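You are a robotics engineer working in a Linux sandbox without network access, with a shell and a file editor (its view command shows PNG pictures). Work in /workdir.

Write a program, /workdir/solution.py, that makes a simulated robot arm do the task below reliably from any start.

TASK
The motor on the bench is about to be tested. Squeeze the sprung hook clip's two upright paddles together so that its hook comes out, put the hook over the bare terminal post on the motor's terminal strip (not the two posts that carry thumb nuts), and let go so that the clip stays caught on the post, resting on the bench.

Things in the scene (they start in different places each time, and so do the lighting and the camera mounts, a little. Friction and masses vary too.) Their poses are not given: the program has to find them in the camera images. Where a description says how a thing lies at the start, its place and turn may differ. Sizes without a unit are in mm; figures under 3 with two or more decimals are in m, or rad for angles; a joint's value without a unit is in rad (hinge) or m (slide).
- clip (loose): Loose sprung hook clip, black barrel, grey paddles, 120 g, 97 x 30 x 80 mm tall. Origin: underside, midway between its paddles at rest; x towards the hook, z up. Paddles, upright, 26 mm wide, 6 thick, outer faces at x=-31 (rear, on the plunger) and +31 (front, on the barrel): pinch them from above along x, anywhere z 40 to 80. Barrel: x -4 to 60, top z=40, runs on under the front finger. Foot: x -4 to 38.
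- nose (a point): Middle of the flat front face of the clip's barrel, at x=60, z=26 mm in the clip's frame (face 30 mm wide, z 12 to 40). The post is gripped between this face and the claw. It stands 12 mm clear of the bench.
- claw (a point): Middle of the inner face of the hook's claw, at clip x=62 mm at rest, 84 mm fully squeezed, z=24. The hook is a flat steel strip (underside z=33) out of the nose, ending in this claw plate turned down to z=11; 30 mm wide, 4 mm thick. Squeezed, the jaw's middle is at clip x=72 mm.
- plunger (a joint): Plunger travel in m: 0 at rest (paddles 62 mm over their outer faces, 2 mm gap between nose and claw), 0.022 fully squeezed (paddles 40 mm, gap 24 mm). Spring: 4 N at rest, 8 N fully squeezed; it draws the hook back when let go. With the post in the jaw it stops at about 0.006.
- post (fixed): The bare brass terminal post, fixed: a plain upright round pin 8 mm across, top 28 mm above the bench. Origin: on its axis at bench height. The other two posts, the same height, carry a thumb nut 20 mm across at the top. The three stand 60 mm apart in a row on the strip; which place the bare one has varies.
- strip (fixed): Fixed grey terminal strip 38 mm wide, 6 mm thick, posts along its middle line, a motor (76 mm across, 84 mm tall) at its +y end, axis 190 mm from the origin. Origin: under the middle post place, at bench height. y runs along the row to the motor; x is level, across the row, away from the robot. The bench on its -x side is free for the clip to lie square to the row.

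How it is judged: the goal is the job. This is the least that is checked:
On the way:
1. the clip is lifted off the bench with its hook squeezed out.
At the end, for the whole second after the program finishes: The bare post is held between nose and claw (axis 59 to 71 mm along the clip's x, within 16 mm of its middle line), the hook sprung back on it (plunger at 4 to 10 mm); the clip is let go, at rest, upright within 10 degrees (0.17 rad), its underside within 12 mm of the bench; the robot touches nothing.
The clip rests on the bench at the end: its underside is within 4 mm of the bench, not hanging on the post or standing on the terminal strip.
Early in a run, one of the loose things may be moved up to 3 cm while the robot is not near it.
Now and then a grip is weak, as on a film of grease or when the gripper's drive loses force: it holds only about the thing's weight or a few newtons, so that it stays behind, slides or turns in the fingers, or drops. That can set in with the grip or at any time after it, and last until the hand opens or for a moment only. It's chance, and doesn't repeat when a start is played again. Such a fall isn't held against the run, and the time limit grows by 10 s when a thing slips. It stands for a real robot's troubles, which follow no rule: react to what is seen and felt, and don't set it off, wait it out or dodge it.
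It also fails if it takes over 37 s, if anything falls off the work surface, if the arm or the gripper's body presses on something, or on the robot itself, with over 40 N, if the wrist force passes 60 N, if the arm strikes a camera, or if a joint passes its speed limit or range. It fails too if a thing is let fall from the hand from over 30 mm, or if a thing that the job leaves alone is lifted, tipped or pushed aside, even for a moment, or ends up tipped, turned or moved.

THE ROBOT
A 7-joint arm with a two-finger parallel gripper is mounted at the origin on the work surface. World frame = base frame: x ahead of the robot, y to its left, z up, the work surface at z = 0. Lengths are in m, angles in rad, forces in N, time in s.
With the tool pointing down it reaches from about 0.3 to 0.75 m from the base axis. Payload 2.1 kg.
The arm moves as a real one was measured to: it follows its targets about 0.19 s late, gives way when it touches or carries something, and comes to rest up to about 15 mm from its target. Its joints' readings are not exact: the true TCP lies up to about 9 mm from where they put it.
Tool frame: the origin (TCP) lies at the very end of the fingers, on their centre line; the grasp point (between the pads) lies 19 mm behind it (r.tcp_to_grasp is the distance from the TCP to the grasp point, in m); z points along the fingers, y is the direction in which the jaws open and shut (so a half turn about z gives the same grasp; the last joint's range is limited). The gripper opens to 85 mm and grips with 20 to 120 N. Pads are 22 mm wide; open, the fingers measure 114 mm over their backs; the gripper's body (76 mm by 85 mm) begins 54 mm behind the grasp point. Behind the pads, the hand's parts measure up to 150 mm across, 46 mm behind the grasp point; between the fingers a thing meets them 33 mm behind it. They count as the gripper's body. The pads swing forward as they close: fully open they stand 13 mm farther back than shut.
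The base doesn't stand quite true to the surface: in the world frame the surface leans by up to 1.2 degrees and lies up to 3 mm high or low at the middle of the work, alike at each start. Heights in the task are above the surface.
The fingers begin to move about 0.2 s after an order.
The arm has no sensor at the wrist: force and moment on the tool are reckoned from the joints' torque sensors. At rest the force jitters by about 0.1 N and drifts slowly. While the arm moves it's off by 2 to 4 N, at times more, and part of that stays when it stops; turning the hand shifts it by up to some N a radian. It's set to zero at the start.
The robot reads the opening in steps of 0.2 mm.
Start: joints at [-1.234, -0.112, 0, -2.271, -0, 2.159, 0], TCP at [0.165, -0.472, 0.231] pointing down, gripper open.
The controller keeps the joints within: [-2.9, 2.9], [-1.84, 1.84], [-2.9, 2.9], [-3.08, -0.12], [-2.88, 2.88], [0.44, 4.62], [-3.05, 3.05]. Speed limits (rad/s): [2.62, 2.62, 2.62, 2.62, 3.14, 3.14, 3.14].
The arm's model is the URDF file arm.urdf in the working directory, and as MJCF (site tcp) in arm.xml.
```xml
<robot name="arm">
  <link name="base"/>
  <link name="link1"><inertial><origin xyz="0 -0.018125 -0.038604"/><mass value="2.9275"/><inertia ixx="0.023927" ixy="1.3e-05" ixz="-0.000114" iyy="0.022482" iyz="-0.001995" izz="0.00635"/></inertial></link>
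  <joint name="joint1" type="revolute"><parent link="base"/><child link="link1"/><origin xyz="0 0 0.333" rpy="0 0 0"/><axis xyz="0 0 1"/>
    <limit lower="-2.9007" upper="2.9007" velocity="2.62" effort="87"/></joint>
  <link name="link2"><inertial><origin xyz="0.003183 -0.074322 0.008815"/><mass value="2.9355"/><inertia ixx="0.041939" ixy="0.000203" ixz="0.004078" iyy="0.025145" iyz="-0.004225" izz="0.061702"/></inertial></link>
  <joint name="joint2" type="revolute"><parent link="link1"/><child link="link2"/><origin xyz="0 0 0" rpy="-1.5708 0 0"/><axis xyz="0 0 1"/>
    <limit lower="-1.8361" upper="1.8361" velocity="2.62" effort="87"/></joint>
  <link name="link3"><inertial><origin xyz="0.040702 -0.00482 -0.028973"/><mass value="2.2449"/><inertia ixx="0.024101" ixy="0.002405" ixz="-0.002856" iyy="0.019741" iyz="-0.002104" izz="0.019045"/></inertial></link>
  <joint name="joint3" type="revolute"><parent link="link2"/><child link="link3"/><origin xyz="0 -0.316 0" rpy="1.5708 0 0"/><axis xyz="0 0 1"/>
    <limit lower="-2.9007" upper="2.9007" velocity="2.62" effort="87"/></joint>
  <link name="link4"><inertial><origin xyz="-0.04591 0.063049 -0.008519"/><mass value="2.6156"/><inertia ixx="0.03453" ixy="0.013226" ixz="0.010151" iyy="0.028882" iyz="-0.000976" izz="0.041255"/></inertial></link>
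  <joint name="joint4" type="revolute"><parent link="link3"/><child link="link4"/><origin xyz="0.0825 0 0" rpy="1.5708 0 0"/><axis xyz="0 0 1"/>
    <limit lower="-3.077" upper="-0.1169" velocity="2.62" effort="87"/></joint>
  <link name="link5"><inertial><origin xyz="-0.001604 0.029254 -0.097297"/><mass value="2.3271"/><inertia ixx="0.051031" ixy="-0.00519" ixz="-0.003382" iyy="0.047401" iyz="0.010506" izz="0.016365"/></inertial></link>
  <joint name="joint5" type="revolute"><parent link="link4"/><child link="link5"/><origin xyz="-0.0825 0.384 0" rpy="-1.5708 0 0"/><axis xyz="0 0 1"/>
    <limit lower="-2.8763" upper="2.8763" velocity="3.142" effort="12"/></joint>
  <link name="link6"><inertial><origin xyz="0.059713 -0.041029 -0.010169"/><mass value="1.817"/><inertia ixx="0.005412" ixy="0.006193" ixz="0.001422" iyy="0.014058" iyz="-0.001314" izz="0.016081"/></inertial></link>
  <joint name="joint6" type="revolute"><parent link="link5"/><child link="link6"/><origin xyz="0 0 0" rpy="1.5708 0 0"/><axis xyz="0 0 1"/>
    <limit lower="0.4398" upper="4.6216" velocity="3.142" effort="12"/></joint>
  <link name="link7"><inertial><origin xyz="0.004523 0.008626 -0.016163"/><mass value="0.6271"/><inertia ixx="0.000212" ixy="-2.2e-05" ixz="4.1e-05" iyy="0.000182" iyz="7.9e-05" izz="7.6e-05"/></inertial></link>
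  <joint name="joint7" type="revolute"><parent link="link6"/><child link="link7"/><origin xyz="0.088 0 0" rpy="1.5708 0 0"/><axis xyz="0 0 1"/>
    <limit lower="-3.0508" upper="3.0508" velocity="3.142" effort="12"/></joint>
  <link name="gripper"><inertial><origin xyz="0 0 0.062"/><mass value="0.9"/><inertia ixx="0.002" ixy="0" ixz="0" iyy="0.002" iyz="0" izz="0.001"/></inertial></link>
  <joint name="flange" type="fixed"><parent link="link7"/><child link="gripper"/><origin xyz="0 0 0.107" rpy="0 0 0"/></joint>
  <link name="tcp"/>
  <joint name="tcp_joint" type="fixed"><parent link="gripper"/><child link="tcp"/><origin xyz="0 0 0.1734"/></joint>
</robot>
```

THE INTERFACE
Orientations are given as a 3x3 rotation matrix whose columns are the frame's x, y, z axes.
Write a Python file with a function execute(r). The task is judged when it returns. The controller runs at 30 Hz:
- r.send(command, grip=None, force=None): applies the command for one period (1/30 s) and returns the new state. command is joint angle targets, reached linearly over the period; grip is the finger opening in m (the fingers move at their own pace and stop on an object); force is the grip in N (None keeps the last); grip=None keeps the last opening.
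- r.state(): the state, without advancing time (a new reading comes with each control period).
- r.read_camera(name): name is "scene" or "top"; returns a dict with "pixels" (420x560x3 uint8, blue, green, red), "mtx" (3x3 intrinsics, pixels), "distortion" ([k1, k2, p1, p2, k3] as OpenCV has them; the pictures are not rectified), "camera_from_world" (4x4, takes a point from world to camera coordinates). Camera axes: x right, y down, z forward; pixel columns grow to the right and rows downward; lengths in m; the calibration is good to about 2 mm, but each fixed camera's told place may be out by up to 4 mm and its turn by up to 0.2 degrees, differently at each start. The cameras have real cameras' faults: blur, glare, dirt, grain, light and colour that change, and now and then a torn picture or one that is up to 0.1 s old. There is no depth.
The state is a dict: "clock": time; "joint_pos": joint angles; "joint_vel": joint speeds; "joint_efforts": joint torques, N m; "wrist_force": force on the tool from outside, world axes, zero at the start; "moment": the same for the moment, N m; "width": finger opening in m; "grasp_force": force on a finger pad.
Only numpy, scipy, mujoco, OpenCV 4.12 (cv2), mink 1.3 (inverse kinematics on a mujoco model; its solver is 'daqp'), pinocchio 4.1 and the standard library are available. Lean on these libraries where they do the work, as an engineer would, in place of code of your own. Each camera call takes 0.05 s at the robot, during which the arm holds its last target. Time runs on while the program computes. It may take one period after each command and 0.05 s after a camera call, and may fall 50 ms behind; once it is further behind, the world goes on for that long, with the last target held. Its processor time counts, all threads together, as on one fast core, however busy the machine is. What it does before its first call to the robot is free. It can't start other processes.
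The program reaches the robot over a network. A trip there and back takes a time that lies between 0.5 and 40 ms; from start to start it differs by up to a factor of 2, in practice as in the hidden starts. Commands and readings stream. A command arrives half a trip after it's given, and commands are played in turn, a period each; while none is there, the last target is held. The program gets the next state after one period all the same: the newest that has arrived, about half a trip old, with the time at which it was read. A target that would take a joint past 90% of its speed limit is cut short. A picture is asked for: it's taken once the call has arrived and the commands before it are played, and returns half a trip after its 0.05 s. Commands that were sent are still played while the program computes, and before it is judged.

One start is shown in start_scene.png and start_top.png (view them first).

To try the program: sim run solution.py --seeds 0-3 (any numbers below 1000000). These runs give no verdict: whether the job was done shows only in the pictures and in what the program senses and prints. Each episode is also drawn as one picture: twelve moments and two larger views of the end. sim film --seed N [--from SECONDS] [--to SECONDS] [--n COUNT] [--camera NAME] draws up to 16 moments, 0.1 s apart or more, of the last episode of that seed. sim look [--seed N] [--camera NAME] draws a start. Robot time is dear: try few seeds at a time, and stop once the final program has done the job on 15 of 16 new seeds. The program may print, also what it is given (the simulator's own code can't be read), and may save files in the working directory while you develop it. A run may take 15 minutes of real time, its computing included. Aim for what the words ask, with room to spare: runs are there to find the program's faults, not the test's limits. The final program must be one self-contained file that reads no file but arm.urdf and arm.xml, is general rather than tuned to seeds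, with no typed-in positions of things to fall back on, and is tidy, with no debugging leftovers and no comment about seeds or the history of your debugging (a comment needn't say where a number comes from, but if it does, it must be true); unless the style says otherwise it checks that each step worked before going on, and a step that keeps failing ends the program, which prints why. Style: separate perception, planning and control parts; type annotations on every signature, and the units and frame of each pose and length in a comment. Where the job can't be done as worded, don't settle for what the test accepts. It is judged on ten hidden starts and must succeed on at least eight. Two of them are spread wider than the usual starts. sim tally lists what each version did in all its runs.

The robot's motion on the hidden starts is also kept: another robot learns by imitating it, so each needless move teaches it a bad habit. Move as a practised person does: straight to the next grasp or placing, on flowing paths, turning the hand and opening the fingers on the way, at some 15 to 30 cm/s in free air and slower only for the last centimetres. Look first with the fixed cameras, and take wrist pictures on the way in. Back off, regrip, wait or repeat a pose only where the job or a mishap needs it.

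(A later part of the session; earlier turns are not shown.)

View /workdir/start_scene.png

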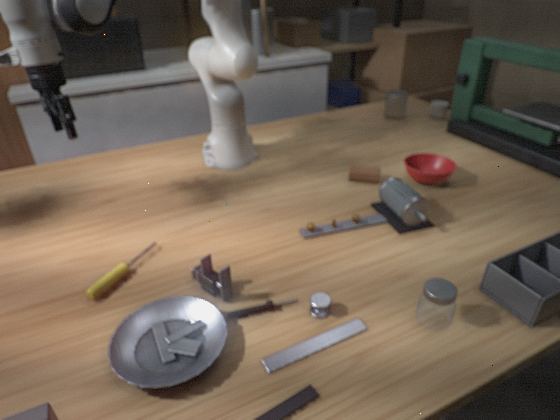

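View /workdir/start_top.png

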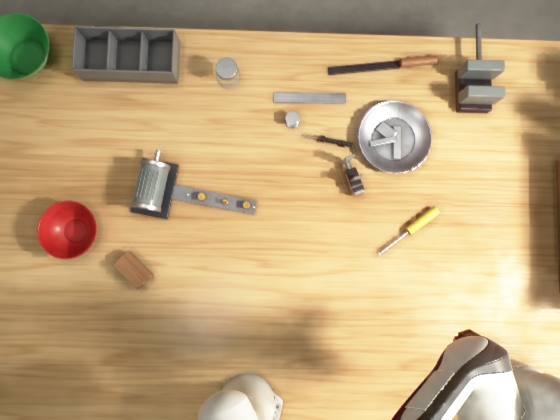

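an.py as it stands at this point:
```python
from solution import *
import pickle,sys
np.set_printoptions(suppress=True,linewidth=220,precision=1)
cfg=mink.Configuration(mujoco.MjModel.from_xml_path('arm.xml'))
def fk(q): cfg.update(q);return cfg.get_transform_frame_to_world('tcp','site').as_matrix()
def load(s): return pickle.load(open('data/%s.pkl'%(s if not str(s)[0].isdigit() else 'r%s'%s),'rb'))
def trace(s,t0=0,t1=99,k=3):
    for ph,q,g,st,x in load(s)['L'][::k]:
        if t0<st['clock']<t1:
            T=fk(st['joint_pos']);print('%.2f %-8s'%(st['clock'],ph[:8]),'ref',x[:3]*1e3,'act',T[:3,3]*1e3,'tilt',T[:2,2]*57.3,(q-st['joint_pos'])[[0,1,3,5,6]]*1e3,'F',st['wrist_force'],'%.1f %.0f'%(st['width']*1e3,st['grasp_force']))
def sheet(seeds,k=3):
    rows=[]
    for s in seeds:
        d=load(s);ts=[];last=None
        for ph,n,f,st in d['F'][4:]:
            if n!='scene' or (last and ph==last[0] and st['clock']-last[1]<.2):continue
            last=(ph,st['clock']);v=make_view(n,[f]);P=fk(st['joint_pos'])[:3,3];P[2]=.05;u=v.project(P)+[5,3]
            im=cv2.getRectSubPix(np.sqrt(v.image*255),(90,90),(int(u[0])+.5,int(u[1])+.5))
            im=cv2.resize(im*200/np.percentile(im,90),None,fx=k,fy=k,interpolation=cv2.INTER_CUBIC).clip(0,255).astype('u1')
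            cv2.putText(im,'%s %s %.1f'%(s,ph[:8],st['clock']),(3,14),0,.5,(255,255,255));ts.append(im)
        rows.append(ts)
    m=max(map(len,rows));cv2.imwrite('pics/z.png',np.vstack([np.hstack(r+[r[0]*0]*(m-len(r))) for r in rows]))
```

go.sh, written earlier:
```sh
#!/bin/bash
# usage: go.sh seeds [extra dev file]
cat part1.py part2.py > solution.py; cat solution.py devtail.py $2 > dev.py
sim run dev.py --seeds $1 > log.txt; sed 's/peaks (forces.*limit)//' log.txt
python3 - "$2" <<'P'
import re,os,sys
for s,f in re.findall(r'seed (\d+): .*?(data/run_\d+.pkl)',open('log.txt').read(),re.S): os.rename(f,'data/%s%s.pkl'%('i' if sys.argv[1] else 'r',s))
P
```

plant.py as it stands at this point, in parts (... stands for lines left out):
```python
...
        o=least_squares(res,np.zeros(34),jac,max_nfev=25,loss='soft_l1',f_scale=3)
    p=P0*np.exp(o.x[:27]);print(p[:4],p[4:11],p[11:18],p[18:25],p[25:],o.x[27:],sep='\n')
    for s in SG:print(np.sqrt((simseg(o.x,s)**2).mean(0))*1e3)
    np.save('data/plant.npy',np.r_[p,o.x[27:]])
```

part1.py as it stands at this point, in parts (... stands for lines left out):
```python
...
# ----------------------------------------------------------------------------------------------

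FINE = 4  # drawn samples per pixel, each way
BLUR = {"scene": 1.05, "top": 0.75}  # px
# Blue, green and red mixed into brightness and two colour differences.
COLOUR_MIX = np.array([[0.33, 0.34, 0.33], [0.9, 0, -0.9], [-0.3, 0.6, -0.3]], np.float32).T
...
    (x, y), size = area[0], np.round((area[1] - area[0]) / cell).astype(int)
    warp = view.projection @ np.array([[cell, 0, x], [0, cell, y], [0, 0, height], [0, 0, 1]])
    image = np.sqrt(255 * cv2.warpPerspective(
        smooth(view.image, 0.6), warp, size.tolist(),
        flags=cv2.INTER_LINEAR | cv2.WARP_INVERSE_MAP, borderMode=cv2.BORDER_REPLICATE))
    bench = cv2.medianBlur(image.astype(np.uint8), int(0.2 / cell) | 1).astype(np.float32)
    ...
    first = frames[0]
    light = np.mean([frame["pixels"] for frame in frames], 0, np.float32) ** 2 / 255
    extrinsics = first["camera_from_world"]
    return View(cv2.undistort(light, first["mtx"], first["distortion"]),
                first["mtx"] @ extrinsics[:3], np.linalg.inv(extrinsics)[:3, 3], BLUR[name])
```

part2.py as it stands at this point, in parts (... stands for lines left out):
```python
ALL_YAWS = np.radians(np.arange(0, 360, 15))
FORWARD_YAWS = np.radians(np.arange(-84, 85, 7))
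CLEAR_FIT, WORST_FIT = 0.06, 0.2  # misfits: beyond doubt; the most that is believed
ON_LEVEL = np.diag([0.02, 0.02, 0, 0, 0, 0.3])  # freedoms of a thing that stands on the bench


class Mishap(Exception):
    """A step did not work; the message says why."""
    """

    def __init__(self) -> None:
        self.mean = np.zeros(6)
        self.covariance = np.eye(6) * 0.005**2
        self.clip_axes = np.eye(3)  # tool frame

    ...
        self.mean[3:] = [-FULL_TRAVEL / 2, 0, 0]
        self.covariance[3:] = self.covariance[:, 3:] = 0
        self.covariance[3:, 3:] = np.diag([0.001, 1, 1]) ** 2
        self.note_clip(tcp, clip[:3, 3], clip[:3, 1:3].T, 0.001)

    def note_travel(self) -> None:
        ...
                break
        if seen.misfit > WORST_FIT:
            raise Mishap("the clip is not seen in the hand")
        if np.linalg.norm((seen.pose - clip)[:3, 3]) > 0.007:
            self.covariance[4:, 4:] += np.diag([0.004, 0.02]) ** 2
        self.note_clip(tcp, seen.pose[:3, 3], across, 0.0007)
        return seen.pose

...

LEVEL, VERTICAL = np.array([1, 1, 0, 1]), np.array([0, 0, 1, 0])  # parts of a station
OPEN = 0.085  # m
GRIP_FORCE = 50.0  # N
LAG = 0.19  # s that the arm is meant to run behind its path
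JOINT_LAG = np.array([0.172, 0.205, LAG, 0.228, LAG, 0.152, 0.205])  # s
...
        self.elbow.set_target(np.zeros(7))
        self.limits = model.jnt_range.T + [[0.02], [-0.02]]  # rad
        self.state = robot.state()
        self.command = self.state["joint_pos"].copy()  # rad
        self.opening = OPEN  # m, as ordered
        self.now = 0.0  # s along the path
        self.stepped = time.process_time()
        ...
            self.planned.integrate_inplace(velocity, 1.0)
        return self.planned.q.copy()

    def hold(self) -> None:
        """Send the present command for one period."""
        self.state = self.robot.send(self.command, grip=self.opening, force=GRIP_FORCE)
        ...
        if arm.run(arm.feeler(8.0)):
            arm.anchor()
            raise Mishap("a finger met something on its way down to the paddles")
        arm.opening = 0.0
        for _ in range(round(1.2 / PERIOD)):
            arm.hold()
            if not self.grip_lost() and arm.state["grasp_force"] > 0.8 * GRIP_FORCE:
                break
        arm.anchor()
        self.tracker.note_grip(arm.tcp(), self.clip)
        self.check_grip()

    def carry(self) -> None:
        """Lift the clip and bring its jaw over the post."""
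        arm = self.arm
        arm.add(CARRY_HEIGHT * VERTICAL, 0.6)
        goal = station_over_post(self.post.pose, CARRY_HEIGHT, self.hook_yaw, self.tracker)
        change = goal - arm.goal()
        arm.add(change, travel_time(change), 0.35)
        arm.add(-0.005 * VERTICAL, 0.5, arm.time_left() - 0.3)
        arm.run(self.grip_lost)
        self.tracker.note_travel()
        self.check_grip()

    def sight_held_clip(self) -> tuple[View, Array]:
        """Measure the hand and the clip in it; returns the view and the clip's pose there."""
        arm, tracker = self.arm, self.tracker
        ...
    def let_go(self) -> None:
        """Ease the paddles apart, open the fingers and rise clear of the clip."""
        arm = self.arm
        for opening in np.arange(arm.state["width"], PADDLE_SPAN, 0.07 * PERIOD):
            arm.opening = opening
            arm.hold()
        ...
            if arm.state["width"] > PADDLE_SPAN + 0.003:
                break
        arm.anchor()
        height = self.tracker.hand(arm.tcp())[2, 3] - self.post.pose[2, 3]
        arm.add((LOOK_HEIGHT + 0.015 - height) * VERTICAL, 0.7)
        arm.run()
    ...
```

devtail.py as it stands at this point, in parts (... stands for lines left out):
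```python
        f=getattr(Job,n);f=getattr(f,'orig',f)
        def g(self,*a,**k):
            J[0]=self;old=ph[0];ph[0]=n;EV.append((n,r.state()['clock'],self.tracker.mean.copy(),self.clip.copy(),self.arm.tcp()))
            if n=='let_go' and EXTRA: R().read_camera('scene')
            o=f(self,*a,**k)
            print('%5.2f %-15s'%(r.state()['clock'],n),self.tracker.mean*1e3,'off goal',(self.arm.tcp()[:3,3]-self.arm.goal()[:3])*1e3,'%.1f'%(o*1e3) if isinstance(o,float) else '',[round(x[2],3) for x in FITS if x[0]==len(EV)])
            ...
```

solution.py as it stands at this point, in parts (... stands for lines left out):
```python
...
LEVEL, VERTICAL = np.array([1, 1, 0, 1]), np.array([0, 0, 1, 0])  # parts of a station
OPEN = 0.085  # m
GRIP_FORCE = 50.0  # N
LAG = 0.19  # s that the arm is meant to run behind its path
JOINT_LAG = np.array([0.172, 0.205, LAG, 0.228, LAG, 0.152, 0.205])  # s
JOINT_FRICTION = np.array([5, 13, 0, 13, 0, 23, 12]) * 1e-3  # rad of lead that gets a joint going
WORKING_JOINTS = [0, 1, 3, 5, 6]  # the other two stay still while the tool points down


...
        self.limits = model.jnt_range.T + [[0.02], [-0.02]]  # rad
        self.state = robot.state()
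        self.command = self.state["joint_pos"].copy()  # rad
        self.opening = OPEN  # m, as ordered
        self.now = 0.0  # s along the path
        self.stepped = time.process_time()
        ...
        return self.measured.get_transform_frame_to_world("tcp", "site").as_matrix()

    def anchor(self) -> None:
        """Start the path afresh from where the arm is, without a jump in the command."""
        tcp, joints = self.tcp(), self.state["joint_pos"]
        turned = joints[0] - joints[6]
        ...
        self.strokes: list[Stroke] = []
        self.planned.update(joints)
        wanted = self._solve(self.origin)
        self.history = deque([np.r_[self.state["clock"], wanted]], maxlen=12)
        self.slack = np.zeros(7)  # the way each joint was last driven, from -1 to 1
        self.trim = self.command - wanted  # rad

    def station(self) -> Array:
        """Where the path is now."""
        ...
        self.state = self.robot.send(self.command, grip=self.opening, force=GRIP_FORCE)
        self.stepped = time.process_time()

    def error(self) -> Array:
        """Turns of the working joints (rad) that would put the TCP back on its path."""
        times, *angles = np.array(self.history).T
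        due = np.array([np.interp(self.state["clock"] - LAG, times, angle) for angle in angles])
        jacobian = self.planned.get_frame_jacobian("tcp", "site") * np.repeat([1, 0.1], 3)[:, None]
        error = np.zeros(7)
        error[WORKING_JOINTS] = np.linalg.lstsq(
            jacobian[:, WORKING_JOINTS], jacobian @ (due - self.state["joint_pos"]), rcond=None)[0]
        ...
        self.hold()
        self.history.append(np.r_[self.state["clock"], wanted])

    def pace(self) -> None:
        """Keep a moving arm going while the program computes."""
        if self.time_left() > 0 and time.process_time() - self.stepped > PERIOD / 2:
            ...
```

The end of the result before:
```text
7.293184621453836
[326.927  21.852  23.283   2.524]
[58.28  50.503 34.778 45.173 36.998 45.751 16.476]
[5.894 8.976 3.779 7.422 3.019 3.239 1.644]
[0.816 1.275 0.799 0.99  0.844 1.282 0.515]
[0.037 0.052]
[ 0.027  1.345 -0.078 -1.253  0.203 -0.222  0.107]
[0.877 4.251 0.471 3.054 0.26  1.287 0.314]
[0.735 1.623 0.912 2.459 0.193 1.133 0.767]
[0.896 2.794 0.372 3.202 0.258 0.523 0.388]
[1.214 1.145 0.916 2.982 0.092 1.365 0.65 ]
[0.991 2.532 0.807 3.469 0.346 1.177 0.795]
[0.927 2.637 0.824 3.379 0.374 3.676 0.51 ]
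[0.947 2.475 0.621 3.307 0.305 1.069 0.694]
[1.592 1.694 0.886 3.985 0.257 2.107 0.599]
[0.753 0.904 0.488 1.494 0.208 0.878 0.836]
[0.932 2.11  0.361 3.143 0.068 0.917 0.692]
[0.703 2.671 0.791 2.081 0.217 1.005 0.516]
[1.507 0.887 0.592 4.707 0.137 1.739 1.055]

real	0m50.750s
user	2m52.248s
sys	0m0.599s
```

```bash
cd /workdir; python3 - <<'E'
t=open('part2.py').read()
a=t.index("LAG = 0.19");b=t.index("WORKING_JOINTS")
t=t[:a]+'''# The arm as a spring and damper, at its joints and at its tool, with dry friction (SI units).
JOINT_STIFFNESS = np.diag([58, 50, 35, 45, 37, 46, 16.5])
JOINT_DAMPING = np.diag([5.9, 9.0, 3.8, 7.4, 3.0, 3.2, 1.6])
TOOL_STIFFNESS = np.diag(np.repeat([330, 22], 3))
TOOL_DAMPING = np.diag(np.repeat([23, 2.5], 3))
JOINT_FRICTION = np.array([0.8, 1.25, 0, 1.0, 0, 1.25, 0.5])
LAG = 0.12  # s that the arm still runs behind its path once these are made up for
KP,KI,SL,SR=0.5,2.5,0.0005,0.5
'''+t[b:]
a=t.index("    def error(self)");b=t.index("    def pace(self)")
t=t[:a]+'''    def _error(self, jacobian: Array) -> Array:
        """Turns of the working joints (rad) that would put the TCP back on its path."""
        times, *angles = np.array(self.history).T
        due = np.array([np.interp(self.state["clock"] - LAG, times, angle) for angle in angles])
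        weighted = jacobian * np.repeat([1, 0.1], 3)[:, None]
        error = np.zeros(7)
        error[WORKING_JOINTS] = np.linalg.lstsq(
            weighted[:, WORKING_JOINTS], weighted @ (due - self.state["joint_pos"]), rcond=None)[0]
        return np.clip(error, -0.03, 0.03)

    def _lead(self, wanted: Array, jacobian: Array) -> Array:
        """How far (rad) the targets must lead the path against inertia, damping and friction."""
        before, last = self.history[-2][1:], self.history[-1][1:]
        speed = (wanted - before) / (2 * PERIOD)
        acceleration = (wanted - 2 * last + before) / PERIOD**2
        self.sense = np.clip(self.sense + np.clip((wanted - last) / SL, -SR, SR), -1, 1)
        torque = (self.planned.get_inertia_matrix() @ acceleration
                  + (JOINT_DAMPING + jacobian.T @ TOOL_DAMPING @ jacobian) @ speed
                  + JOINT_FRICTION * self.sense)
        return np.linalg.solve(JOINT_STIFFNESS + jacobian.T @ TOOL_STIFFNESS @ jacobian, torque)

    def step(self) -> None:
        """Follow the path for one period."""
        self.now += PERIOD
        self.state = self.robot.state()
        wanted = self._solve(self.station())
        jacobian = self.planned.get_frame_jacobian("tcp", "site")
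        error = self._error(jacobian)
        self.trim = np.clip(self.trim + KI * PERIOD * error, -0.05, 0.05)
        command = self.history[-1][1:] + self._lead(wanted, jacobian) + self.trim + KP * error
        self.command = np.clip(command, *self.limits)
        self.hold()
        self.history.append(np.r_[self.state["clock"], wanted])

'''+t[b:]
t=t.replace('''wanted]], maxlen=12)
        self.slack = np.zeros(7)  # the way each joint was last driven, from -1 to 1
        self.trim = self.command - wanted  # rad
''','''wanted]] * 2, maxlen=12)
''').replace('''        self.opening = OPEN  # m, as''','''        self.sense = np.zeros(7)  # the way each joint was last driven, from -1 to 1
        self.trim = np.zeros(7)  # rad added to the targets against sag
        self.opening = OPEN  # m, as''').replace("from where the arm is, without a jump in the command.","from where the arm is.")
open('part2.py','w').write(t)
E
cat part1.py part2.py > solution.py
cat > tune.py <<'E'
import solution as S,itertools
from solution import *
from plant import Plant,DT
np.set_printoptions(suppress=True,precision=1,linewidth=200)
X=np.load('data/plant.npy')
class Fake:
    def __init__(s,k):
        rg=np.random.default_rng(k);p=X[:27].copy();p[18:25]*=rg.uniform(.75,1.25,7);p[11:18]*=rg.uniform(.85,1.15,7);p[25]+=rg.uniform(-.005,.03)
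        q=np.array([-1.234,-.112,0,-2.271,0,2.159,0]);s.p=Plant(p,q,X[27:]*rg.uniform(.5,1.5));s.t=0;s.T=[0];s.U=[q]
    def state(s):return dict(clock=s.t,joint_pos=s.p.d.qpos.copy(),joint_vel=s.p.d.qvel.copy())
    def send(s,q,**k):
        s.T.append(s.t+1/30);s.U.append(q);U=np.array(s.U[-6:]).T
        for i in range(8): s.p.step(np.array([np.interp(s.t-s.p.p[25],s.T[-6:],u) for u in U]),0);s.t+=DT
        return s.state()
def trial(k):
    a=Arm(Fake(k),mujoco.MjModel.from_xml_path('arm.xml'));rg=np.random.default_rng(k);E=[]
    def run(**kw):
        H=[a.station()[:3]]*4;e=[]
        def f():H.append(a.station()[:3]);e.append(a.tcp()[:3,3]-(H[-4]*.4+H[-5]*.6))
        a.run(f,**kw);e=np.array(e)*1e3;E.extend([np.linalg.norm(e[:,:2],axis=1).max(),np.linalg.norm(e[-1])])
    ch=np.r_[rg.uniform(.43,.62),-.2,.1,rg.uniform(-2,1)]-a.goal();a.add(ch*LEVEL,travel_time(ch));a.add(ch*VERTICAL,travel_time(ch),.2);run()
    for _ in range(5):a.hold()
    a.add(np.r_[rg.normal(0,.003,2),0,0],.6);a.add(-.05*VERTICAL,.9);run()
    for _ in range(12):a.hold()
    a.anchor();a.add(.04*VERTICAL,.6);ch=np.r_[rg.uniform(.45,.65),.15,.09,-1.5]-a.goal();a.add(ch,travel_time(ch),.35);a.add(-.005*VERTICAL,.5,a.time_left()-.3);run()
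    for _ in range(4):a.hold()
    a.add(np.r_[rg.normal(0,.005,2),-.01,0],.6);run(early=.25);a.add(-.03*VERTICAL,1.2);run(early=.3)
    return E
def ev(c):
    S.KP,S.KI,S.SL,S.SR=c;return np.mean([trial(k) for k in range(6)],0)
if __name__=='__main__':
    from multiprocessing import Pool
    C=list(itertools.product((0.3,.7,1.2),(1.5,3),(.0002,.001),(.35,1)))
    for c,e in zip(C,Pool(4).map(ev,C)):print(c,e)
E
OMP_NUM_THREADS=1 python3 tune.py
```

```text
(0.3, 1.5, 0.0002, 0.35) [3.8 3.6 3.6 1.7 4.7 3.6 3.9 3.2 3.5 1.2]
(0.3, 1.5, 0.0002, 1) [3.8 3.6 3.4 1.5 4.5 3.6 3.7 2.6 2.7 0.9]
(0.3, 1.5, 0.001, 0.35) [3.8 3.6 3.7 2.  4.6 3.7 4.1 3.6 3.9 1.5]
(0.3, 1.5, 0.001, 1) [3.8 3.6 3.6 1.9 4.4 3.6 4.  3.4 3.6 1.3]
(0.3, 3, 0.0002, 0.35) [3.7 3.3 3.4 2.7 5.6 4.3 4.1 1.6 4.1 1.1]
(0.3, 3, 0.0002, 1) [3.7 3.2 3.1 2.6 5.5 4.3 4.  1.3 3.7 1.1]
(0.3, 3, 0.001, 0.35) [3.7 3.3 3.8 3.1 5.4 4.3 4.2 2.4 4.5 1.1]
(0.3, 3, 0.001, 1) [3.6 3.3 3.6 3.  5.3 4.3 4.2 2.2 4.5 1. ]
(0.7, 1.5, 0.0002, 0.35) [3.1 2.6 2.5 1.9 3.9 2.6 3.  2.2 2.9 1.4]
(0.7, 1.5, 0.0002, 1) [3.  2.4 2.3 1.7 3.5 2.4 2.6 1.9 2.5 0.9]
(0.7, 1.5, 0.001, 0.35) [3.1 2.6 2.8 2.1 4.  2.7 3.1 2.4 3.2 1.5]
(0.7, 1.5, 0.001, 1) [2.9 2.5 2.6 1.9 3.6 2.4 2.9 2.3 3.  1.3]
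(0.7, 3, 0.0002, 0.35) [3.2 2.7 2.6 2.9 4.8 3.1 2.8 1.8 3.2 1.6]
(0.7, 3, 0.0002, 1) [3.1 2.4 2.4 2.6 4.5 2.6 2.7 1.8 2.9 1.5]
(0.7, 3, 0.001, 0.35) [3.1 2.8 3.1 2.8 4.8 3.2 3.1 2.1 3.7 1.5]
(0.7, 3, 0.001, 1) [3.  2.5 3.  2.5 4.4 2.7 3.  2.  3.7 1.4]
(1.2, 1.5, 0.0002, 0.35) [3.8 2.5 2.7 1.9 5.7 4.  4.  1.7 2.8 1.6]
(1.2, 1.5, 0.0002, 1) [3.3 1.8 2.4 1.6 4.3 3.8 3.9 1.6 2.6 1.4]
(1.2, 1.5, 0.001, 0.35) [4.3 2.5 2.8 1.9 6.2 4.1 4.5 2.1 3.3 1.3]
(1.2, 1.5, 0.001, 1) [3.8 1.9 2.6 1.8 4.6 3.7 3.9 1.6 2.6 1.5]
(1.2, 3, 0.0002, 0.35) [5.  3.  2.6 3.2 7.3 5.4 6.1 3.2 5.7 2.8]
(1.2, 3, 0.0002, 1) [4.3 2.  2.3 2.4 5.4 4.  5.  2.7 4.7 2.4]
(1.2, 3, 0.001, 0.35) [5.7 3.4 3.5 3.2 8.  6.5 7.2 4.3 6.9 3. ]
(1.2, 3, 0.001, 1) [5.  2.3 2.8 2.2 6.1 5.  6.  2.9 4.8 2.2]
```

```bash
cd /workdir; python3 - <<'E'
def rep(t,a,b):
    assert t.count(a)==1,(t.count(a),a);return t.replace(a,b)
t=open('part1.py').read()
t=rep(t,'BLUR = {"scene": 1.05, "top": 0.75}  # px','BLUR = {"scene": 1.2, "top": 0.95}  # px, of the views')
t=rep(t,"smooth(view.image, 0.6), warp","view.image, warp")
t=rep(t,"cv2.undistort(light,","cv2.undistort(smooth(light, 0.6),")
open('part1.py','w').write(t)
t=open('part2.py').read()
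t=rep(t,"KP,KI,SL,SR=0.5,2.5,0.0005,0.5\n","ERROR_GAIN = 0.7\nTRIM_RATE = 1.5  # 1/s\n")
t=rep(t,"/ SL, -SR, SR)","/ 2e-4, -0.6, 0.6)");t=rep(t,"KI * PERIOD","TRIM_RATE * PERIOD")
t=rep(t,"""        command = self.history[-1][1:] + self._lead(wanted, jacobian) + self.trim + KP * error
        self.command = np.clip(command, *self.limits)
        self.hold()
""","""        offset = self._lead(wanted, jacobian) + self.trim + ERROR_GAIN * error
        command = np.clip(self.history[-1][1:] + offset, *self.limits)
        self.state = self.robot.send(command, grip=self.opening, force=GRIP_FORCE)
        self.stepped = time.process_time()
""")
a=t.index("    def hold(self)");b=t.index("    def _error(");t=t[:a]+t[b:]
t=rep(t,'''        self.command = self.state["joint_pos"].copy()  # rad\n''','')
t=rep(t,"GRIP_FORCE = 50.0","GRIP_FORCE = 40.0")
t=rep(t,"""        self.mean = np.zeros(6)
        self.covariance = np.eye(6) * 0.005**2""","""        self.mean = np.r_[HAND_OFFSET, np.zeros(3)]
        self.covariance = np.eye(6) * 0.004**2""")
t=rep(t,"that stands on the bench\n","that stands on the bench\nHAND_OFFSET = np.array([-0.007, 0.004, 0.0])  # usual seen TCP less read TCP: m, world axes\n")
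t=rep(t,"self.note_clip(tcp, clip[:3, 3], clip[:3, 1:3].T, 0.001)","self.note_clip(tcp, clip[:3, 3], clip[None, :3, 1], 0.003)\n        self.note_clip(tcp, clip[:3, 3], UP[None], 0.001)")
t=rep(t,"""        if np.linalg.norm((seen.pose - clip)[:3, 3]) > 0.007:
            self.covariance[4:, 4:] += np.diag([0.004, 0.02]) ** 2
""","""        if clip[2, 3] - seen.pose[2, 3] > 0.004:  # it has slid down: its height is in doubt
            self.covariance[5, 5] += 0.02**2
""")
a=t.index("        arm.opening = 0.0\n");b=t.index("    def sight_held_clip")
t=t[:a]+'''        arm.opening = 0.0
        arm.add(PAD_SWING / 2 * VERTICAL, 0.3, 0.25)
        arm.add(np.zeros(4), 1.0)
        arm.run(lambda: not self.grip_lost() and arm.state["grasp_force"] > 0.8 * GRIP_FORCE)
        arm.anchor()
        self.tracker.note_grip(arm.tcp(), self.clip)
        self.check_grip()

    def carry(self) -> None:
        """Lift the clip and bring its jaw over the post."""
        arm = self.arm
        arm.add(CARRY_HEIGHT * VERTICAL, 0.7)
        goal = station_over_post(self.post.pose, CARRY_HEIGHT, self.hook_yaw, self.tracker)
        change = goal - arm.goal()
        arm.add(change, travel_time(change), 0.4)
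        arm.add(-0.005 * VERTICAL, 0.5, arm.time_left() - 0.35)
        arm.run(self.grip_lost)
        self.tracker.note_travel()
        self.check_grip()

'''+t[b:]
a=t.index("        for opening in np.arange");b=t.index("        height = self.tracker.hand(")
t=t[:a]+'''        arm.add(-PAD_SWING * VERTICAL, 0.4)
        for opening in np.arange(arm.state["width"], PADDLE_SPAN, 0.07 * PERIOD):
            arm.opening = opening
            arm.step()
        arm.opening = OPEN
        arm.add(np.zeros(4), 1.0)
        arm.run(lambda: arm.state["width"] > PADDLE_SPAN + 0.003)
        arm.anchor()
'''+t[b:]
t=rep(t,"GRIP_FORCE = 40.0  # N\n","GRIP_FORCE = 40.0  # N\nPAD_SWING = 0.004  # m that the pads come forward as they squeeze the paddles\n")
open('part2.py','w').write(t)
t=open('devtail.py').read();t=t.replace("if n=='let_go' and EXTRA","if n in('let_go','carry') and EXTRA");open('devtail.py','w').write(t)
E
./go.sh 4-11; python3 -c "
from an import *
trace(4,2.8);sheet(range(4,12),2)"
```

View /workdir/pics/z.png

```text
seed 4: ran (11.18 s, 0.33 s of it while the program computed)
  : {'wrist_N': 8.07, 'joint_speed': 0.41}
  printed:
     3.66 approach        [-6.4  4.  -0.9  0.   0.   0. ] off goal [0.1 0.6 0.1]  [0.014, 0.027]
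     5.12 grip            [ -6.4   4.   -0.9 -11.   -2.4 -54.3] off goal [0. 0. 0.]  []
     7.08 carry           [ -6.4   4.   -0.9 -11.   -2.4 -54.3] off goal [-1.5  0.2 -0.8]  []
     7.18 sight_held_clip [-19.6  11.8   0.9 -11.    2.5 -63.8] off goal [-1.1  1.2 -0.9]  [0.012, 0.006]
     8.35 lower           [-19.6  11.8   0.9 -11.    2.5 -63.8] off goal [0. 0. 0.] 7.7 []
     9.73 let_go          [-19.6  11.8   0.9 -11.    2.5 -63.8] off goal [ 0.4  0.1 -1.3]  []
    Done: post seen at x = 66.2 mm, y = 3.8 mm in the clip's frame.
     9.83 verify          [-19.6  11.8   0.9 -11.    2.5 -63.8] off goal [0.5 0.1 0. ]  [0.039]
    data/run_1799216612145478178.pkl [0.077, 0.03, 0.071, 0.013, 0.019]
seed 5: ran (11.52 s, 0.37 s of it while the program computed)
  : {'wrist_N': 8.61, 'joint_speed': 0.24}
  printed:
     3.54 approach        [-5.7  2.5 -2.9  0.   0.   0. ] off goal [ 0.1  0.6 -0. ]  [0.027, 0.04]
     5.01 grip            [ -5.7   2.5  -2.9 -11.   -2.8 -54.2] off goal [0. 0. 0.]  []
     7.29 carry           [ -5.7   2.5  -2.9 -11.   -2.8 -54.2] off goal [-1.9  1.  -0.2]  []
     7.40 sight_held_clip [-11.8   5.8  -2.6 -10.9   0.7 -54.3] off goal [-1.7  1.  -1.1]  [0.034, 0.018]
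     8.73 lower           [-11.8   5.8  -2.6 -10.9   0.7 -54.3] off goal [0. 0. 0.] 0.3 []
    10.12 let_go          [-11.8   5.8  -2.6 -10.9   0.7 -54.3] off goal [ 0.6 -0.4 -1.9]  []
    Done: post seen at x = 66.8 mm, y = 4.9 mm in the clip's frame.
    10.22 verify          [-11.8   5.8  -2.6 -10.9   0.7 -54.3] off goal [ 0.7 -0.4  0.2]  [0.019]
    data/run_1799216612233796811.pkl [0.13, 0.027, 0.053, 0.043, 0.022]
seed 6: ran (12.26 s, 0.27 s of it while the program computed)
  : {'wrist_N': 9.42, 'joint_speed': 0.52}
  printed:
     3.48 approach        [-7.3  1.7 -1.   0.   0.   0. ] off goal [-0.   0.7 -0.2]  [0.012, 0.03]
     4.94 grip            [ -7.3   1.7  -1.  -11.   -0.6 -54.1] off goal [0. 0. 0.]  []
     8.03 carry           [ -7.3   1.7  -1.  -11.   -0.6 -54.1] off goal [-1.3 -0.2 -0.9]  []
     8.13 sight_held_clip [ -9.5   2.2   0.4 -10.8   1.3 -55.6] off goal [-1.3 -0.1 -1. ]  [0.039, 0.011]
     9.43 lower           [ -9.5   2.2   0.4 -10.8   1.3 -55.6] off goal [0. 0. 0.] 2.1 []
    10.85 let_go          [ -9.5   2.2   0.4 -10.8   1.3 -55.6] off goal [ 1.  -0.1 -1.5]  []
    Done: post seen at x = 64.5 mm, y = 4.0 mm in the clip's frame.
    10.96 verify          [ -9.5   2.2   0.4 -10.8   1.3 -55.6] off goal [ 0.7 -0.1  0.5]  [0.015]
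    data/run_1799216612532485585.pkl [0.052, 0.01, 0.043, 0.01, 0.044]
seed 7: ran (11.3 s, 0.44 s of it while the program computed)
  : {'wrist_N': 9.95, 'joint_speed': 0.68}
  printed:
     3.42 approach        [-5.5  3.8 -2.6  0.   0.   0. ] off goal [-0.   0.6 -0.3]  [0.01, 0.03]
     4.94 grip            [ -5.5   3.8  -2.6 -11.    2.7 -54.3] off goal [0. 0. 0.]  []
     6.92 carry           [ -5.5   3.8  -2.6 -11.    2.7 -54.3] off goal [-1.7  2.4 -0.5]  []
     7.11 sight_held_clip [ -9.4   5.3  -1.1 -10.9  -1.3 -56.1] off goal [-1.8  2.8 -1.6]  [0.031, 0.007]
     8.51 lower           [ -9.4   5.3  -1.1 -10.9  -1.3 -56.1] off goal [0. 0. 0.] 1.4 []
     9.89 let_go          [ -9.4   5.3  -1.1 -10.9  -1.3 -56.1] off goal [ 0.4 -0.  -2.3]  []
    Done: post seen at x = 64.6 mm, y = 0.0 mm in the clip's frame.
    10.00 verify          [ -9.4   5.3  -1.1 -10.9  -1.3 -56.1] off goal [0.6 0.  0.2]  [0.009]
    data/run_1799216612251342134.pkl [0.047, 0.016, 0.035, 0.009, 0.012]
seed 8: ran (12.6 s, 0.38 s of it while the program computed)
  : {'wrist_N': 8.83, 'joint_speed': 0.44}
  printed:
     3.98 approach        [-3.   2.8 -6.1  0.   0.   0. ] off goal [-0.3  0.9  0.3]  [0.012, 0.026]
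     5.55 grip            [ -3.    2.8  -6.1 -11.   -1.7 -53.8] off goal [0. 0. 0.]  []
     8.44 carry           [ -3.    2.8  -6.1 -11.   -1.7 -53.8] off goal [-1.3 -0.5 -0.2]  []
     8.54 sight_held_clip [ -9.    4.5 -10.1 -11.2   4.7 -49.5] off goal [-1.1 -0.5 -0.8]  [0.049, 0.057]
     9.81 lower           [ -9.    4.5 -10.1 -11.2   4.7 -49.5] off goal [0. 0. 0.] 2.3 []
    11.19 let_go          [ -9.    4.5 -10.1 -11.2   4.7 -49.5] off goal [ 0.4  0.2 -1.5]  []
    Done: post seen at x = 64.1 mm, y = 3.8 mm in the clip's frame.
    11.30 verify          [ -9.    4.5 -10.1 -11.2   4.7 -49.5] off goal [0.5 0.2 0.9]  [0.035]
    data/run_1799216626856022490.pkl [0.154, 0.014, 0.03, 0.014, 0.014]
seed 9: ran (11.52 s, 0.4 s of it while the program computed)
  : {'wrist_N': 9.16, 'joint_speed': 0.58}
  printed:
     3.34 approach        [-6.7  3.8 -0.6  0.   0.   0. ] off goal [ 0.1  0.7 -0.1]  [0.028, 0.034]
     5.06 grip            [ -6.7   3.8  -0.6 -11.    2.5 -53.7] off goal [0. 0. 0.]  []
     7.24 carry           [ -6.7   3.8  -0.6 -11.    2.5 -53.7] off goal [-2.2  1.5 -1. ]  []
     7.40 sight_held_clip [-12.    5.   -3.  -11.    5.4 -50.6] off goal [-1.6  1.7 -1.2]  [0.052, 0.027]
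     8.70 lower           [-12.    5.   -3.  -11.    5.4 -50.6] off goal [0. 0. 0.] 1.9 []
    10.12 let_go          [-12.    5.   -3.  -11.    5.4 -50.6] off goal [ 0.4  0.1 -1.7]  []
    Done: post seen at x = 64.1 mm, y = 5.7 mm in the clip's frame.
    10.22 verify          [-12.    5.   -3.  -11.    5.4 -50.6] off goal [0.5 0.1 0.7]  [0.025]
    data/run_1799216625716163324.pkl [0.062, 0.038, 0.107, 0.031, 0.051]
seed 10: ran (11.85 s, 0.33 s of it while the program computed)
  : {'wrist_N': 10.21, 'joint_speed': 0.29}
  printed:
     3.08 approach        [-5.2  5.9 -2.2  0.   0.   0. ] off goal [ 0.4  1.4 -0.4]  [0.013, 0.056]
     4.54 grip            [ -5.2   5.9  -2.2 -11.    1.4 -54.2] off goal [0. 0. 0.]  []
     7.46 carry           [ -5.2   5.9  -2.2 -11.    1.4 -54.2] off goal [-2.   0.4 -0.9]  []
     7.57 sight_held_clip [-12.7   9.5   1.7 -10.9  -2.2 -58. ] off goal [-1.5  0.6 -1.1]  [0.028, 0.008]
     9.03 lower           [-12.7   9.5   1.7 -10.9  -2.2 -58. ] off goal [0. 0. 0.] -0.9 []
    10.45 let_go          [-12.7   9.5   1.7 -10.9  -2.2 -58. ] off goal [ 0.6 -0.4 -2.2]  []
    Done: post seen at x = 64.0 mm, y = 1.8 mm in the clip's frame.
    10.55 verify          [-12.7   9.5   1.7 -10.9  -2.2 -58. ] off goal [ 0.7 -0.4 -0.2]  [0.009]
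    data/run_1799216626099519349.pkl [0.053, 0.013, 0.045, 0.007, 0.024]
seed 11: ran (12.13 s, 0.34 s of it while the program computed)
  : {'wrist_N': 8.76, 'joint_speed': 0.42}
  printed:
     3.08 approach        [-6.5  1.  -2.   0.   0.   0. ] off goal [ 0.2  1.5 -0.6]  [0.014, 0.033]
     4.55 grip            [ -6.5   1.   -2.  -11.    0.4 -54.1] off goal [0. 0. 0.]  []
     7.78 carry           [ -6.5   1.   -2.  -11.    0.4 -54.1] off goal [-1.4 -0.2 -0.5]  []
     7.88 sight_held_clip [-15.8   3.    0.2 -10.9  -3.1 -56.2] off goal [-0.9 -0.1 -0.6]  [0.02, 0.008]
     9.31 lower           [-15.8   3.    0.2 -10.9  -3.1 -56.2] off goal [0. 0. 0.] -0.7 []
    10.72 let_go          [-15.8   3.    0.2 -10.9  -3.1 -56.2] off goal [ 1.1 -0.7 -2.1]  []
    Done: post seen at x = 64.8 mm, y = -4.1 mm in the clip's frame.
    10.83 verify          [-15.8   3.    0.2 -10.9  -3.1 -56.2] off goal [ 1.  -0.8  0.1]  [0.012]
    data/run_1799216626966992809.pkl [0.043, 0.017, 0.143, 0.008, 0.099]
seed 4 drawn, picture: /workdir/pics/film_31_4.png
seed 5 drawn, picture: /workdir/pics/film_31_5.png
seed 6 drawn, picture: /workdir/pics/film_31_6.png
seed 7 drawn, picture: /workdir/pics/film_31_7.png
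seed 8 drawn, picture: /workdir/pics/film_31_8.png
seed 9 drawn, picture: /workdir/pics/film_31_9.png
seed 10 drawn, picture: /workdir/pics/film_31_10.png
seed 11 drawn, picture: /workdir/pics/film_31_11.png
8 run
2.83 approach ref [ 533.8 -124.2  119.7] act [ 516.6 -140.9  126.5] tilt [-0.1  0. ] [60.1 88.2 88.7 12.9 16.4] F [ 3.1 -0.3  1.9] 85.0 0
2.92 approach ref [ 544.1 -114.5  114.2] act [ 531.  -127.2  120.6] tilt [-0.  0.] [45.4 71.1 71.8 13.7 13.3] F [ 2.6 -0.6  0.9] 85.0 0
3.02 approach ref [ 551.2 -107.9  109.8] act [ 542.2 -116.2  115.2] tilt [-0.  0.] [31.3 53.1 53.7 14.9 11.3] F [ 1.3 -2.   1.5] 85.0 0
3.12 approach ref [ 555.3 -104.1  106.4] act [ 549.9 -108.5  110.5] tilt [ 0. -0.] [19.6 36.5 37.1 15.6 10.4] F [ 1.9 -0.8  1.4] 85.0 0
3.23 approach ref [ 557.  -102.4  104.1] act [ 554.6 -103.9  106.9] tilt [ 0. -0.] [11.8 23.4 24.5 15.7 11. ] F [ 3.1 -1.   0.7] 85.0 0
3.33 approach ref [ 557.4 -102.1  102.8] act [ 556.8 -101.9  104.5] tilt [ 0. -0.] [ 8.5 15.3 16.9 15.3 12.7] F [ 3.3 -0.9  2. ] 85.0 0
3.42 approach ref [ 557.4 -102.1  102.2] act [ 557.5 -101.4  103. ] tilt [ 0. -0.] [ 8.3  6.9  4.3 19.5 14. ] F [ 4.  -1.3  1.7] 85.0 0
3.52 approach ref [ 557.4 -102.1  102.1] act [ 557.5 -101.4  102.4] tilt [ 0. -0.] [ 8.2  4.8  1.6 20.1 13.9] F [ 4.  -1.   1.9] 85.0 0
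3.73 grip     ref [ 557.4 -102.1  101.9] act [ 557.5 -101.4  102.2] tilt [ 0. -0.] [ 7.8  6.4 -2.9 24.7 13.9] F [ 4.2 -0.9  2. ] 85.0 0
3.83 grip     ref [ 557.4 -102.1   99.3] act [ 557.5 -101.4  102. ] tilt [ 0. -0.] [ 6.1 21.8 -4.1 37.5 14.3] F [ 4.2 -0.8  2.5] 85.0 0
3.92 grip     ref [ 557.3 -102.1   92.9] act [ 557.1 -101.3   99.6] tilt [-0.  0.] [ 3.3 32.4 -3.3 48.9 14.5] F [ 4.5 -0.2  2.2] 85.0 0
4.03 grip     ref [ 557.2 -102.1   84.7] act [ 556.7 -101.3   93.7] tilt [-0.1  0. ] [ 0.6 31.8 -2.5 51.6 14.1] F [ 3.8 -0.3  1.7] 85.0 0
4.12 grip     ref [ 557.1 -102.1   76.5] act [ 556.9 -101.3   86.4] tilt [-0.  0.] [-2.  34.7 -1.6 52.6 13.5] F [ 4.  -0.7  2.5] 85.0 0
4.22 grip     ref [ 557.  -102.1   68.4] act [ 557.2 -101.4   78.7] tilt [ 0. -0.] [-3.2 37.1 -0.9 53.  12.5] F [ 4.2 -1.1  2.3] 85.0 0
4.33 grip     ref [ 557.  -102.1   60.4] act [ 557.2 -101.4   70.5] tilt [ 0. -0.] [-3.5 33.5 -1.  50.8 11.9] F [ 3.9 -1.8  1.8] 85.0 0
4.42 grip     ref [ 557.  -102.1   54.8] act [ 557.1 -101.4   62.2] tilt [ 0. -0.] [-3.7 14.6 -3.6 38.8 11.8] F [ 3.4 -0.5  1.4] 85.0 0
4.53 grip     ref [ 557.  -102.1   53.1] act [ 557.3 -101.4   56. ] tilt [ 0. -0.] [-3.9  2.  -5.  26.5 11.7] F [ 3.4 -0.8  0.5] 85.0 0
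4.62 grip     ref [ 557.  -102.1   53.1] act [ 557.4 -101.4   53.5] tilt [ 0.1 -0. ] [-4.1  3.  -3.9 22.8 11.6] F [ 3.1 -0.3  0.9] 85.0 0
4.72 grip     ref [ 557.  -102.1   53.1] act [ 557.2 -101.4   52.9] tilt [ 0. -0.] [-4.3  1.6 -3.8 21.9 11.4] F [ 3.2 -0.3  1.2] 85.0 0
4.83 grip     ref [ 557.  -102.1   53.1] act [ 557.2 -101.4   52.8] tilt [ 0. -0.] [-4.5  1.2 -3.6 21.7 11.2] F [ 3.4 -0.4  1.4] 81.5 0
4.92 grip     ref [ 557.  -102.1   53.4] act [ 557.1 -101.4   52.8] tilt [ 0. -0.] [ -4.7 -21.   -5.4  -7.8  11.1] F [ 3.4 -0.4  1.4] 68.1 0
5.03 grip     ref [ 557.  -102.1   54.4] act [ 558.1 -102.3   54.9] tilt [ 0.2 -0.1] [ -4.3 -25.4  -4.7 -25.4  11.1] F [ 3.3  0.2 -1.2] 53.6 6
5.12 grip     ref [ 557.  -102.1   55.1] act [ 559.1 -102.7   57.3] tilt [ 0.4 -0.1] [ -3.  -13.5  -2.9 -25.5  11.1] F [-1.9 -1.2 14.7] 38.6 40
5.28 carry    ref [ 559.1 -102.7   58.5] act [ 558.  -102.6   58.4] tilt [ 0.3 -0.1] [ -3.3 -27.9  11.2 -44.7  11.8] F [ 3.2  0.1 -1.7] 38.3 40
5.38 carry    ref [ 559.1 -102.7   64.5] act [ 557.6 -102.5   58.9] tilt [ 0.2 -0.1] [ -3.3 -37.6  26.7 -65.6  11.8] F [ 3.2  0.6 -2.4] 38.3 40
5.47 carry    ref [ 559.1 -102.7   73.1] act [ 559.2 -102.8   63.5] tilt [ 0.2 -0.1] [ -3.2 -39.2  23.6 -69.7  11.7] F [ 3.4  0.2 -2.6] 38.3 40
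5.58 carry    ref [ 559.1 -102.7   81.6] act [ 561.5 -103.2   71.1] tilt [ 0.2 -0.1] [ -3.2 -51.    9.2 -67.   11.7] F [ 3.2 -0.2 -2.7] 38.3 40
5.67 carry    ref [ 559.1 -101.7   90.1] act [ 562.5 -103.4   79.1] tilt [ 0.1 -0. ] [ 13.8 -59.8  -2.9 -62.8 -22.6] F [ 2.9 -0.3 -2.6] 38.3 40
5.78 carry    ref [559.1 -95.7  96.1] act [ 562.  -102.6   87.6] tilt [ 0.1 -0. ] [ 34.9 -51.8 -25.3 -36.7 -76.5] F [ 2.4 -0.8 -3. ] 38.3 41
5.88 carry    ref [559.1 -82.   97. ] act [561.6 -97.7  94.7] tilt [ 0. -0.] [  59.4  -48.5  -48.9    8.5 -153.7] F [ 3.8 -2.7 -0.8] 38.3 41
5.97 carry    ref [559.1 -61.4  96.7] act [560.4 -85.4  96.9] tilt [ 0. -0.] [  76.4  -44.1  -51.1   26.3 -227.7] F [ 4.5 -3.9 -0.6] 38.3 41
6.08 carry    ref [559.1 -38.2  96.4] act [558.4 -66.2  96.6] tilt [-0.1 -0. ] [  80.7  -32.8  -36.9   28.  -266.2] F [ 4.6 -3.5 -1.9] 38.3 41
6.17 carry    ref [559.2 -14.8  96.1] act [557.8 -44.1  95.8] tilt [-0.1 -0. ] [  84.5  -25.5  -24.4   23.2 -273.4] F [ 4.9 -1.8 -1.9] 38.3 41
6.28 carry    ref [559.2   8.6  95.7] act [558.3 -21.2  95. ] tilt [-0.1 -0. ] [  86.6   -4.    -1.2   15.7 -274. ] F [ 5.  -3.1 -1. ] 38.3 41
6.38 carry    ref [559.2  32.   95.4] act [558.6   2.4  94.8] tilt [-0.1 -0. ] [  86.1   17.3   34.6  -16.2 -273. ] F [ 5.4 -2.9 -0.3] 38.3 41
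6.47 carry    ref [559.2  55.4  95. ] act [558.5  26.5  94.7] tilt [-0.1 -0. ] [  84.    23.6   49.8  -34.8 -273.7] F [ 5.7 -1.5 -2.1] 38.3 41
6.58 carry    ref [559.3  77.7  94.7] act [559.5  50.3  94.9] tilt [ 0. -0.] [  72.8   26.2   52.9  -38.2 -268.1] F [ 6.  -0.2 -1.1] 38.3 41
6.67 carry    ref [559.3  94.9  94. ] act [560.3  72.6  94.9] tilt [ 0.1 -0. ] [  51.7   26.8   46.8  -34.1 -218.7] F [ 8.5 -0.1 -1.6] 38.3 41
6.78 carry    ref [559.3 104.3  92.5] act [560.4  89.9  94.2] tilt [ 0. -0.] [  31.    20.6   23.6    5.8 -136.9] F [ 7.8  1.2 -0.6] 38.3 41
6.88 carry    ref [559.3 107.   90.9] act [559.5 100.2  92.1] tilt [-0.1 -0. ] [ 17.9  15.3  16.5  13.4 -59.2] F [ 8.3  0.4 -1.2] 38.3 41
6.97 carry    ref [559.3 107.   89.6] act [558.  104.9  89.8] tilt [-0.3 -0.1] [ 13.8   2.4   0.5  24.  -22.1] F [ 8.4 -0.8 -1.2] 38.3 41
7.08 carry    ref [559.3 107.   89.3] act [557.8 107.2  88.4] tilt [-0.2 -0.1] [  7.6  -4.   -4.   23.1 -17.5] F [ 7.7 -0.4 -0.4] 38.3 41
7.28 start    ref [559.8 106.5  89.2] act [558.4 108.3  88.4] tilt [-0.1 -0. ] [-15.6  12.3  26.3 -10.1 -25.2] F [ 8.2 -0.2 -0.5] 38.3 41
7.38 start    ref [561.9 104.1  88.7] act [558.6 107.6  88.4] tilt [-0.1 -0. ] [-25.7  21.5  48.7 -35.  -31.1] F [ 7.7  1.1 -0.8] 38.3 41
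7.48 start    ref [564.5 101.1  88.1] act [561.2 104.5  88.6] tilt [ 0. -0.] [-22.8  22.7  49.6 -36.4 -31.6] F [ 6.5  1.4 -1.5] 38.3 41
7.58 lower    ref [567.1  98.2  87.5] act [564.7 101.   89. ] tilt [ 0.1 -0. ] [-20.1  24.3  47.2 -35.  -30.1] F [ 6.2  2.1 -2.1] 38.3 41
7.68 lower    ref [569.2  95.8  86.6] act [567.5  98.1  88.7] tilt [ 0.1 -0. ] [-14.   21.4  33.9 -18.4 -23.5] F [ 6.2  1.7 -2.3] 38.3 41
7.78 lower    ref [569.7  95.2  85.1] act [569.3  96.3  87.4] tilt [ 0.1 -0. ] [-11.4  17.7  10.3  18.5 -20.2] F [ 7.5  2.1 -2.2] 38.3 41
7.88 lower    ref [569.7  95.2  82.2] act [568.6  95.9  84.8] tilt [-0.2 -0.1] [-13.9  12.9  -4.2  34.3 -22. ] F [ 8.8  2.4 -1.5] 38.3 41
7.98 lower    ref [569.7  95.2  78.1] act [568.4  95.4  81.3] tilt [-0.2 -0.1] [-13.4  12.7  -4.3  38.4 -22. ] F [ 8.1  3.  -0.9] 38.3 41
8.08 lower    ref [569.7  95.2  73.6] act [568.7  94.7  77.4] tilt [-0.2 -0.1] [-11.2  12.2  -2.9  35.8 -20.6] F [ 8.1  2.8 -1.1] 38.3 41
8.18 lower    ref [569.7  95.2  69.1] act [569.   94.2  73.7] tilt [-0.1 -0. ] [ -9.3  14.7  -1.7  35.3 -19.3] F [ 8.3  2.5 -0.9] 38.3 41
8.28 lower    ref [569.7  95.2  64.6] act [569.1  94.2  70. ] tilt [-0.1 -0. ] [ -9.   17.6  -1.3  37.4 -19. ] F [ 8.1  3.1 -0. ] 38.3 41
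8.43 let_go   ref [569.7  94.4  69.6] act [570.3  94.5  69.5] tilt [0.2 0. ] [-11.3  -1.4  -3.3  13.9 -21.4] F [5.7 3.6 6.1] 38.3 41
8.53 let_go   ref [569.7  94.4  68.6] act [570.6  94.6  69.6] tilt [0.3 0. ] [-11.3   5.3  -1.2  13.6 -21.4] F [6.4 3.2 3.4] 38.3 41
8.63 let_go   ref [569.7  94.4  67.1] act [570.6  94.5  69.6] tilt [0.3 0. ] [-11.3   6.   -1.6  15.2 -21.4] F [6.5 3.  3.6] 38.3 41
8.73 let_go   ref [569.7  94.4  65.8] act [570.   94.5  68.8] tilt [0.2 0. ] [-11.3   5.8  -1.7  17.8 -20.9] F [7.  3.1 1.5] 45.0 7
8.83 let_go   ref [569.7  94.4  65.6] act [569.5  94.4  68. ] tilt [ 0.1 -0. ] [-11.3   7.5  -0.9  20.3 -20.5] F [7.3 2.1 0.3] 52.0 5
8.93 let_go   ref [569.7  94.4  65.6] act [568.9  94.2  66.8] tilt [-0. -0.] [-11.2   6.7  -0.3  22.  -20.4] F [7.6 1.7 1. ] 58.9 4
9.03 let_go   ref [568.5  94.2  65.8] act [568.5  94.2  65.3] tilt [-0.1 -0. ] [-11.3 -11.2  -7.7  10.7 -21.3] F [8.  1.8 0.2] 69.8 0
9.13 let_go   ref [568.5  94.2  68.8] act [568.4  94.2  64.9] tilt [-0.1 -0. ] [-11.3 -53.9   0.4 -44.1 -21.1] F [8.3 1.9 0.5] 83.2 0
9.23 let_go   ref [568.5  94.2  77.6] act [569.8  94.4  68.3] tilt [ 0.1 -0. ] [-11.3 -59.1   8.5 -67.  -20.5] F [ 7.4  1.8 -1.3] 85.0 0
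9.33 let_go   ref [568.5  94.2  87.7] act [571.7  94.7  78. ] tilt [0.4 0. ] [-11.2 -52.    8.7 -73.8 -20.3] F [ 6.9  1.2 -1.1] 85.0 0
9.43 let_go   ref [568.5  94.2  97.9] act [571.6  94.7  88.9] tilt [0.4 0. ] [-11.2 -49.1   6.8 -69.2 -20.2] F [ 6.6  1.7 -0.5] 85.0 0
9.53 let_go   ref [568.5  94.2 107.6] act [570.6  94.5  98.5] tilt [0.2 0. ] [-11.1 -37.6  10.2 -61.1 -20.1] F [ 7.3  1.4 -0.2] 85.0 0
9.63 let_go   ref [568.5  94.2 112.7] act [569.7  94.4 107. ] tilt [0.2 0. ] [-11.1 -12.5  14.5 -44.1 -19.9] F [ 8.4  0.4 -0.2] 85.0 0
9.73 let_go   ref [568.5  94.2 113.1] act [569.   94.2 111.8] tilt [ 0.1 -0. ] [-11.2 -15.7  13.6 -37.7 -19.9] F [ 8.1  0.6 -1.1] 85.0 0
```

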